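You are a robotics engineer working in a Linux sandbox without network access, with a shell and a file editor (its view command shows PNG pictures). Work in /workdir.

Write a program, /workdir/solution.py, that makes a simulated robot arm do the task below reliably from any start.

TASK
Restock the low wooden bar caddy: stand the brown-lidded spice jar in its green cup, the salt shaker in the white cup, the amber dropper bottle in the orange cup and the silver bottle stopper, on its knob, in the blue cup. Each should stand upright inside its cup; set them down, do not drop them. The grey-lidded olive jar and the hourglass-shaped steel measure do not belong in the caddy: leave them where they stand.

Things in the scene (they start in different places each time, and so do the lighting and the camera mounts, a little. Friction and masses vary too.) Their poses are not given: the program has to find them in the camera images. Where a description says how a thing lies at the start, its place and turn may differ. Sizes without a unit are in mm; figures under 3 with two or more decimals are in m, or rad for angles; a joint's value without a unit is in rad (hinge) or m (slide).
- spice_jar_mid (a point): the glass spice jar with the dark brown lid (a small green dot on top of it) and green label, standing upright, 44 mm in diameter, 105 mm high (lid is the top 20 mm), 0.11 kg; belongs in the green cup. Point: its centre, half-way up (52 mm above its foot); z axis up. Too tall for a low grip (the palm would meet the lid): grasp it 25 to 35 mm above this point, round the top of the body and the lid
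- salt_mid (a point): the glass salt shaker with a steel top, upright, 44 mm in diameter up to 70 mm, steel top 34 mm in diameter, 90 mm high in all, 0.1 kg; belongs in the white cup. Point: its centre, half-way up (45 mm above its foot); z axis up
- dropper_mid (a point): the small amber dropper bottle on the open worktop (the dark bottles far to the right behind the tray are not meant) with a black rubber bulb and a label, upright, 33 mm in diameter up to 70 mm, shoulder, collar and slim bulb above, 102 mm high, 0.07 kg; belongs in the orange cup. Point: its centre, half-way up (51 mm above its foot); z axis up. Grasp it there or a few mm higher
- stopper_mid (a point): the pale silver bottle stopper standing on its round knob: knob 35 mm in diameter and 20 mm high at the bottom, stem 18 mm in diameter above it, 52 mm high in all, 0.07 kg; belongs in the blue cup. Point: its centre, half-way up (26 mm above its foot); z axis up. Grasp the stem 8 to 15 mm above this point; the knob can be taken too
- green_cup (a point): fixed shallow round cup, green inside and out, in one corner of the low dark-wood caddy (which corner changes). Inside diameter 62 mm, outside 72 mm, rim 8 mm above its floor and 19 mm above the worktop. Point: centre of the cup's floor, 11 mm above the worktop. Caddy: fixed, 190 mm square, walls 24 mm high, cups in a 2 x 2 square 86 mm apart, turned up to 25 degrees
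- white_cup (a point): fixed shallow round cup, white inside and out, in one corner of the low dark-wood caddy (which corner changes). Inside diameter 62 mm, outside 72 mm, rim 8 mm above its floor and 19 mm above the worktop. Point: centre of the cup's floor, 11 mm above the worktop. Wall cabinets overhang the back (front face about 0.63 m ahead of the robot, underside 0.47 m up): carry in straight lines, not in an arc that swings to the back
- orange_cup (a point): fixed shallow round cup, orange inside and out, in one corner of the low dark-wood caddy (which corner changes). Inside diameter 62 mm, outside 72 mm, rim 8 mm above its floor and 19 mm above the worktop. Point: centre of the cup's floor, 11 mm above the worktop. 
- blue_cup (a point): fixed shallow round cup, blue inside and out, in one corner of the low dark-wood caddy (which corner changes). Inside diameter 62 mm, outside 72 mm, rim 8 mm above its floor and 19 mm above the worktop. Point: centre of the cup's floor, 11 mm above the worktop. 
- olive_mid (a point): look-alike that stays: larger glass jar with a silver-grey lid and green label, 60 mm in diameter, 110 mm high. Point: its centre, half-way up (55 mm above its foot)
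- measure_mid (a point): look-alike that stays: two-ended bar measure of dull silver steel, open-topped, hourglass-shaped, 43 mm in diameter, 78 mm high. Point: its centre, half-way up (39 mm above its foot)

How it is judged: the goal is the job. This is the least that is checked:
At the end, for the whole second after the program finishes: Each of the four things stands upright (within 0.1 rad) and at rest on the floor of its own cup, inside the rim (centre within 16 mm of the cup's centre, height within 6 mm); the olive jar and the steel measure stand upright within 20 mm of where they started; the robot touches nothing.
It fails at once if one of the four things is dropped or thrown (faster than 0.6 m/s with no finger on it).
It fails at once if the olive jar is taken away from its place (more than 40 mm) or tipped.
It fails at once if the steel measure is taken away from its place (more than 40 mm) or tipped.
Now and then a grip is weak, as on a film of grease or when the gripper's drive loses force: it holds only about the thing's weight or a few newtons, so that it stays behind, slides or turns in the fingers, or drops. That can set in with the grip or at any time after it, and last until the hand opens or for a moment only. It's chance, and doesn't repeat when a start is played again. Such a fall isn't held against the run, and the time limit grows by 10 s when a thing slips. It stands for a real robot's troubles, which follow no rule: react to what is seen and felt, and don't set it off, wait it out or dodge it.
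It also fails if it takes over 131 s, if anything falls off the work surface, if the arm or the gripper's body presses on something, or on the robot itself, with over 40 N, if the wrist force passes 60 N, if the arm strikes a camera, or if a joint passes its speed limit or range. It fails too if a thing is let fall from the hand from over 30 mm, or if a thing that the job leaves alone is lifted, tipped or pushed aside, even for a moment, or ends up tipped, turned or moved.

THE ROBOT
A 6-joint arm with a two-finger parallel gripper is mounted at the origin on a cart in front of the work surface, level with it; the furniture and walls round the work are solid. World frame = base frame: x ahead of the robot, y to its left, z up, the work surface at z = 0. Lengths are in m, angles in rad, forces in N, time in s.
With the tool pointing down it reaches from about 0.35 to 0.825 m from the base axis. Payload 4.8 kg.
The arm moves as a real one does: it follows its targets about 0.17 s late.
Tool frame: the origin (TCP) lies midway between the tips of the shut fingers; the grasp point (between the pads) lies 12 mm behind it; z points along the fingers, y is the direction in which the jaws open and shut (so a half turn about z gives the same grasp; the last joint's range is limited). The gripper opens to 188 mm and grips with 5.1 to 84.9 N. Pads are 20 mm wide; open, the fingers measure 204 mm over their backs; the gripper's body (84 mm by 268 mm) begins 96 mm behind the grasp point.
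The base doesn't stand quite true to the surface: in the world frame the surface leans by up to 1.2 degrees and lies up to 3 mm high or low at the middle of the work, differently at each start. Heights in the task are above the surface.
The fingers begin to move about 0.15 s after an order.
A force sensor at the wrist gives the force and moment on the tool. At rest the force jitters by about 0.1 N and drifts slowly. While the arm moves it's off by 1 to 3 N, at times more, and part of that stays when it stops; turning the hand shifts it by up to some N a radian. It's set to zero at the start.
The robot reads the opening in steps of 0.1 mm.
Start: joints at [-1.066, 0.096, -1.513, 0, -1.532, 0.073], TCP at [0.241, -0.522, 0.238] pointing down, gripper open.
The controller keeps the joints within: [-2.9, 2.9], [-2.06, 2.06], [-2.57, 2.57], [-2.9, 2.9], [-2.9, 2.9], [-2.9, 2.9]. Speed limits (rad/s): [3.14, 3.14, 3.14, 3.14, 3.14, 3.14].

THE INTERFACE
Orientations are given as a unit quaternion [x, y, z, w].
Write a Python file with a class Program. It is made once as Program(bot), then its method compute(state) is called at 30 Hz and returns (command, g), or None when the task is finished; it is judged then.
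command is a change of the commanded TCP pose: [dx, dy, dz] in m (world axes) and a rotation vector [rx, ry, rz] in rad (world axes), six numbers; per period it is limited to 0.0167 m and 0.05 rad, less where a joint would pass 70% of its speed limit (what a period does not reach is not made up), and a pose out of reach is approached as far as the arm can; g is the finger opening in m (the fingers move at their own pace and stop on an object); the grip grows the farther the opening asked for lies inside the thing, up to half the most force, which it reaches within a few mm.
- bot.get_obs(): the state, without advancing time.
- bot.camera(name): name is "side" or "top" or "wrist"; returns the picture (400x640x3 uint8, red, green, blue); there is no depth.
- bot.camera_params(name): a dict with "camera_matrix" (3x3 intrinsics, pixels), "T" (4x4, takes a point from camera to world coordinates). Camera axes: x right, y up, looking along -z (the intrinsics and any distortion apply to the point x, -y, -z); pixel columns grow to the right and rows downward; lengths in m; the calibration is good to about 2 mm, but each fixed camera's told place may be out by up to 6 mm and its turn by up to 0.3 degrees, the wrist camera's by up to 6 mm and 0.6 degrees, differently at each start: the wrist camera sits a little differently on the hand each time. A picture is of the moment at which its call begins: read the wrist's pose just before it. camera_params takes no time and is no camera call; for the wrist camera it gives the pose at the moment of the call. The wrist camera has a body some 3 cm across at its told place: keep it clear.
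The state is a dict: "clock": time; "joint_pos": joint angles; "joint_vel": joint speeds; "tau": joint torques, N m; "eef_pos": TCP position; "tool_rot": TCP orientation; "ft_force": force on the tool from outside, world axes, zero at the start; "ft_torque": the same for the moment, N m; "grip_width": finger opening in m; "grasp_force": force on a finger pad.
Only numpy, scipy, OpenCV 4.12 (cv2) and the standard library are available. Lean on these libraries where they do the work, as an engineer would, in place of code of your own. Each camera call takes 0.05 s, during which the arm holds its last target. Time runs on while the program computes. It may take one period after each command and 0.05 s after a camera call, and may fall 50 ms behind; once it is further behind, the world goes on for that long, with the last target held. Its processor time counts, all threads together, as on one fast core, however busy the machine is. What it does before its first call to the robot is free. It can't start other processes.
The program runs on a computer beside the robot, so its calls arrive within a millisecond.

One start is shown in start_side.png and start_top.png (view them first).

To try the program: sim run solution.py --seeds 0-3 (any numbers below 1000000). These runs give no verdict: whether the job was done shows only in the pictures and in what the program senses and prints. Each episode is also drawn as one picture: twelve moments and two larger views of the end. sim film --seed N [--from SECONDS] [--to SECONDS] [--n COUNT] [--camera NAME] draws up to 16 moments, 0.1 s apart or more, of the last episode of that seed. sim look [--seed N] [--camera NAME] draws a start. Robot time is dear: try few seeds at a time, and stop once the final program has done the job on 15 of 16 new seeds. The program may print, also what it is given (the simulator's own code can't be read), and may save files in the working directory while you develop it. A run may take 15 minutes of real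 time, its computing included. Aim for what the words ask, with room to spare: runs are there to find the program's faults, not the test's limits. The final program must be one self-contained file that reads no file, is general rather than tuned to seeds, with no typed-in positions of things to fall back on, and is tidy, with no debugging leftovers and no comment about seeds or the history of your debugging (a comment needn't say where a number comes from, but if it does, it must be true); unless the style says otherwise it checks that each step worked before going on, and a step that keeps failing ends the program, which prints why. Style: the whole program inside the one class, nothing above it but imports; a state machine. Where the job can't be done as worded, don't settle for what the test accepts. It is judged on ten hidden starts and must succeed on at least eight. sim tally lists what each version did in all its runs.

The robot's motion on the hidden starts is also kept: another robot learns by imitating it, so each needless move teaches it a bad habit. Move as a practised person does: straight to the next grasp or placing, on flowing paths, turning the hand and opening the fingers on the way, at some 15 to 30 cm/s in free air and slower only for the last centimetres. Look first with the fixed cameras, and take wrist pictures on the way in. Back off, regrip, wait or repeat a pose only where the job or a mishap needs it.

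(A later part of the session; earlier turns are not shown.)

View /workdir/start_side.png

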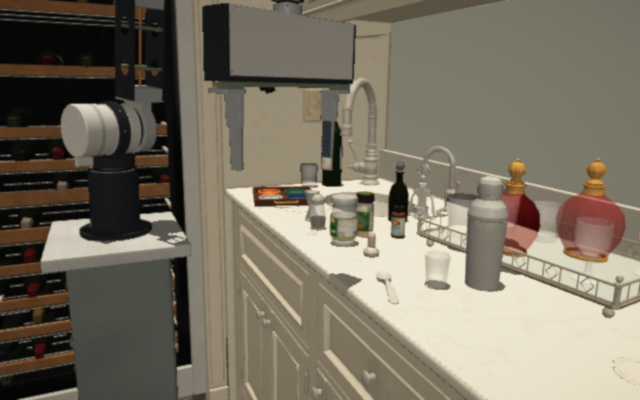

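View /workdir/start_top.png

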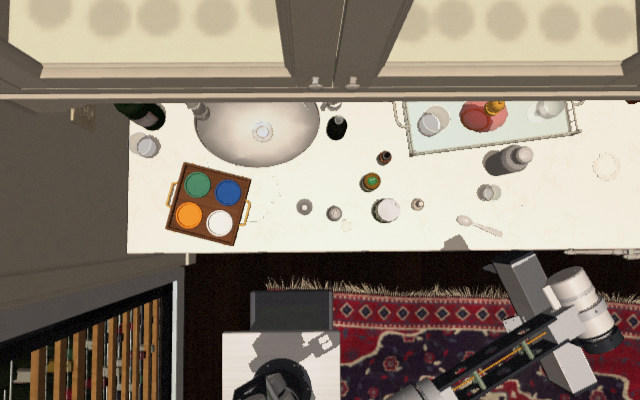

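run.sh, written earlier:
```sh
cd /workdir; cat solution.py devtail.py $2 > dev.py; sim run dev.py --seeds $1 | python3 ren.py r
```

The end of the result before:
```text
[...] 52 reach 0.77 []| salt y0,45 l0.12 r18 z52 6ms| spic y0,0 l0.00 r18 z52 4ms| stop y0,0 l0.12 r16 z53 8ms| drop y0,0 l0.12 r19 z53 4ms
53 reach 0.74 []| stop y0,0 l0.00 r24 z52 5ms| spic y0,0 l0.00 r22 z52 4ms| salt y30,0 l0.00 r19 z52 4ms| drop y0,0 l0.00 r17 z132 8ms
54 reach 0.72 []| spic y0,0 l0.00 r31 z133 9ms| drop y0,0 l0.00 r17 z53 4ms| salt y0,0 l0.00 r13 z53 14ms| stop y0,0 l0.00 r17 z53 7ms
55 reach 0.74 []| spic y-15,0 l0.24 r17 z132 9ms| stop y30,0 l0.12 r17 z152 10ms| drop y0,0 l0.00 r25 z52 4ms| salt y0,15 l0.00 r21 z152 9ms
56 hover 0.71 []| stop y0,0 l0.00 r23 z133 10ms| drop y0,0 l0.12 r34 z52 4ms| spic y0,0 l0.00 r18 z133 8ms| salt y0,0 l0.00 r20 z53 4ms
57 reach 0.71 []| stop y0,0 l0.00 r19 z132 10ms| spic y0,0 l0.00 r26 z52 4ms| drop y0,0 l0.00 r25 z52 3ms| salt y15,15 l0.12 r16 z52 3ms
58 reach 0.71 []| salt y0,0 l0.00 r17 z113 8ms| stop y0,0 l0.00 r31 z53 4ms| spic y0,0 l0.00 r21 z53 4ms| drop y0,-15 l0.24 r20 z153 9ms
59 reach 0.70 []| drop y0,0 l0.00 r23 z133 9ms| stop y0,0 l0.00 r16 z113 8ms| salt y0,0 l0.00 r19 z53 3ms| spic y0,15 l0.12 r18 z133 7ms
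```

```bash
cd /workdir; cat > inj_slip.py <<'E'
B2=Program
class Program(B2):
    def __init__(s,bot): super().__init__(bot); s.inj={}; s.fr=[.03,.45,.25,.72]
    def state_carry(s):
        if s.thing not in s.inj and s.along>s.fr[len(s.inj)]*s.route['time'][-1]+.2: s.inj[s.thing]=1; s.slipping=True
        super().state_carry()
E
cat > inj_drop.py <<'E'
B2=Program
class Program(B2):
    def __init__(s,bot): super().__init__(bot); s.inj={}; s.t0=-9; s.rng=np.random.default_rng()
    def state_carry(s):
        if s.thing not in s.inj and s.along>.6 and s.pose[1]>s.rng.uniform(-.15,.1) and s.lying is None:
            s.inj[s.thing]=1; s.t0=s.now; print('INJECT drop',s.thing,round(s.now,1),s.pose.round(2))
        super().state_carry()
    def compute(s,st):
        o=super().compute(st)
        if o and s.now-s.t0<.2: o=(o[0],s.grip_width+.012)
        return o
E
bash run.sh 56 inj_slip.py; python3 an.py s 56; bash run.sh 10,14 inj_drop.py
```

```text
seed 56: ran (36.11 s, 0.81 s of it while the program computed)
  peaks (forces smoothed over 0.04 s; joint_speed as a share of its limit): {'wrist_N': 13.64, 'joint_speed': 0.22}
  printed:
    6.5 s: the stopper is slipping; setting it down
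    16.8 s: the dropper bottle is slipping; setting it down
    23.1 s: the spice jar is slipping; setting it down
    33.7 s: the salt shaker is slipping; setting it down
    34.7 s: all four things stand in their cups
seed 56 drawn, picture: /workdir/pics/film_72_56.png
1 run
== seed 56 max cpu 165 ms first 0.76
3.18 compare None w 188.0 f 0.0 
3.38 reach stopper w 188.0 f 0.0 
5.66 grip stopper w 44.0 f 0.0 
6.11 carry stopper w 16.5 f 42.1 
6.44 brake stopper w 16.5 f 42.1 
6.53 carry stopper w 16.5 f 42.1 
7.56 release stopper w 16.5 f 42.2 h -0.1 xy [0.6 1.1] Fmax 10.6
7.79 regrip stopper w 28.0 f 0.0 
8.21 reach stopper w 44.0 f 0.0 
8.32 grip stopper w 44.0 f 0.0 
8.78 carry stopper w 16.5 f 42.1 
12.47 release stopper w 16.5 f 42.3 h -0.4 xy [0.1 2.5] Fmax 8.7
12.71 reach dropper bottle w 28.1 f 0.0 
14.86 grip dropper bottle w 59.0 f 0.0 
15.31 carry dropper bottle w 31.5 f 42.4 
16.56 brake dropper bottle w 31.5 f 42.4 
16.79 carry dropper bottle w 31.5 f 42.4 
17.93 release dropper bottle w 31.5 f 42.5 h 1.0 xy [0.9 1.1] Fmax 12.6
18.16 reach spice jar w 43.0 f 0.0 
21.31 grip spice jar w 70.0 f 0.0 
21.76 carry spice jar w 43.1 f 42.4 
22.86 brake spice jar w 43.1 f 42.4 
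23.12 carry spice jar w 43.1 f 42.4 
25.56 release spice jar w 43.1 f 42.4 h 0.1 xy [0.1 0.9] Fmax 9.3
25.79 regrip spice jar w 54.5 f 0.0 
26.21 reach spice jar w 70.0 f 0.0 
26.32 grip spice jar w 70.0 f 0.0 
26.77 carry spice jar w 43.1 f 42.4 
29.18 release spice jar w 43.1 f 42.4 h 1.3 xy [1.  3.7] Fmax 14.2
29.41 reach salt shaker w 54.5 f 0.0 
31.46 grip salt shaker w 66.0 f 0.0 
31.91 carry salt shaker w 36.6 f 42.0 
33.69 brake salt shaker w 36.6 f 41.9 
33.73 carry salt shaker w 36.6 f 41.9 
33.83 release salt shaker w 36.6 f 42.2 h 0.5 xy [-0.3  2.1] Fmax 3.2
34.06 withdraw salt shaker w 48.2 f 0.0 
34.71 finished salt shaker w 66.0 f 0.0 
seed 10: ran (14.59 s, 6.96 s of it while the program computed)
  peaks (forces smoothed over 0.04 s; joint_speed as a share of its limit): {'wrist_N': 3.18, 'joint_speed': 0.19}
  printed:
    INJECT drop dropper bottle 5.0 [ 0.49 -0.08  0.19  0.12  0.  ]
    5.4 s: the dropper bottle is slipping; setting it down
    5.6 s: lost the dropper bottle
    11.8 s, giving up: cannot find the dropper bottle at rest
seed 14: ran (23.42 s, 4.58 s of it while the program computed)
  peaks (forces smoothed over 0.04 s; joint_speed as a share of its limit): {'wrist_N': 43.58, 'joint_speed': 0.82}
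  printed:
    INJECT drop dropper bottle 5.3 [ 0.52 -0.07  0.19  0.    0.  ]
    5.7 s: the dropper bottle is slipping; setting it down
    5.9 s: lost the dropper bottle
    INJECT drop salt shaker 17.4 [ 0.42 -0.09  0.11  0.    0.  ]
    17.8 s: the salt shaker is slipping; setting it down
    18.0 s: lost the salt shaker
    19.1 s: the salt shaker lies on its side
    22.0 s: bumped into something on the way to the salt shaker
    22.0 s, giving up: bumped into something on the way up for a look
seed 10 drawn, picture: /workdir/pics/film_74_10.png
seed 14 drawn, picture: /workdir/pics/film_74_14.png
2 run
```

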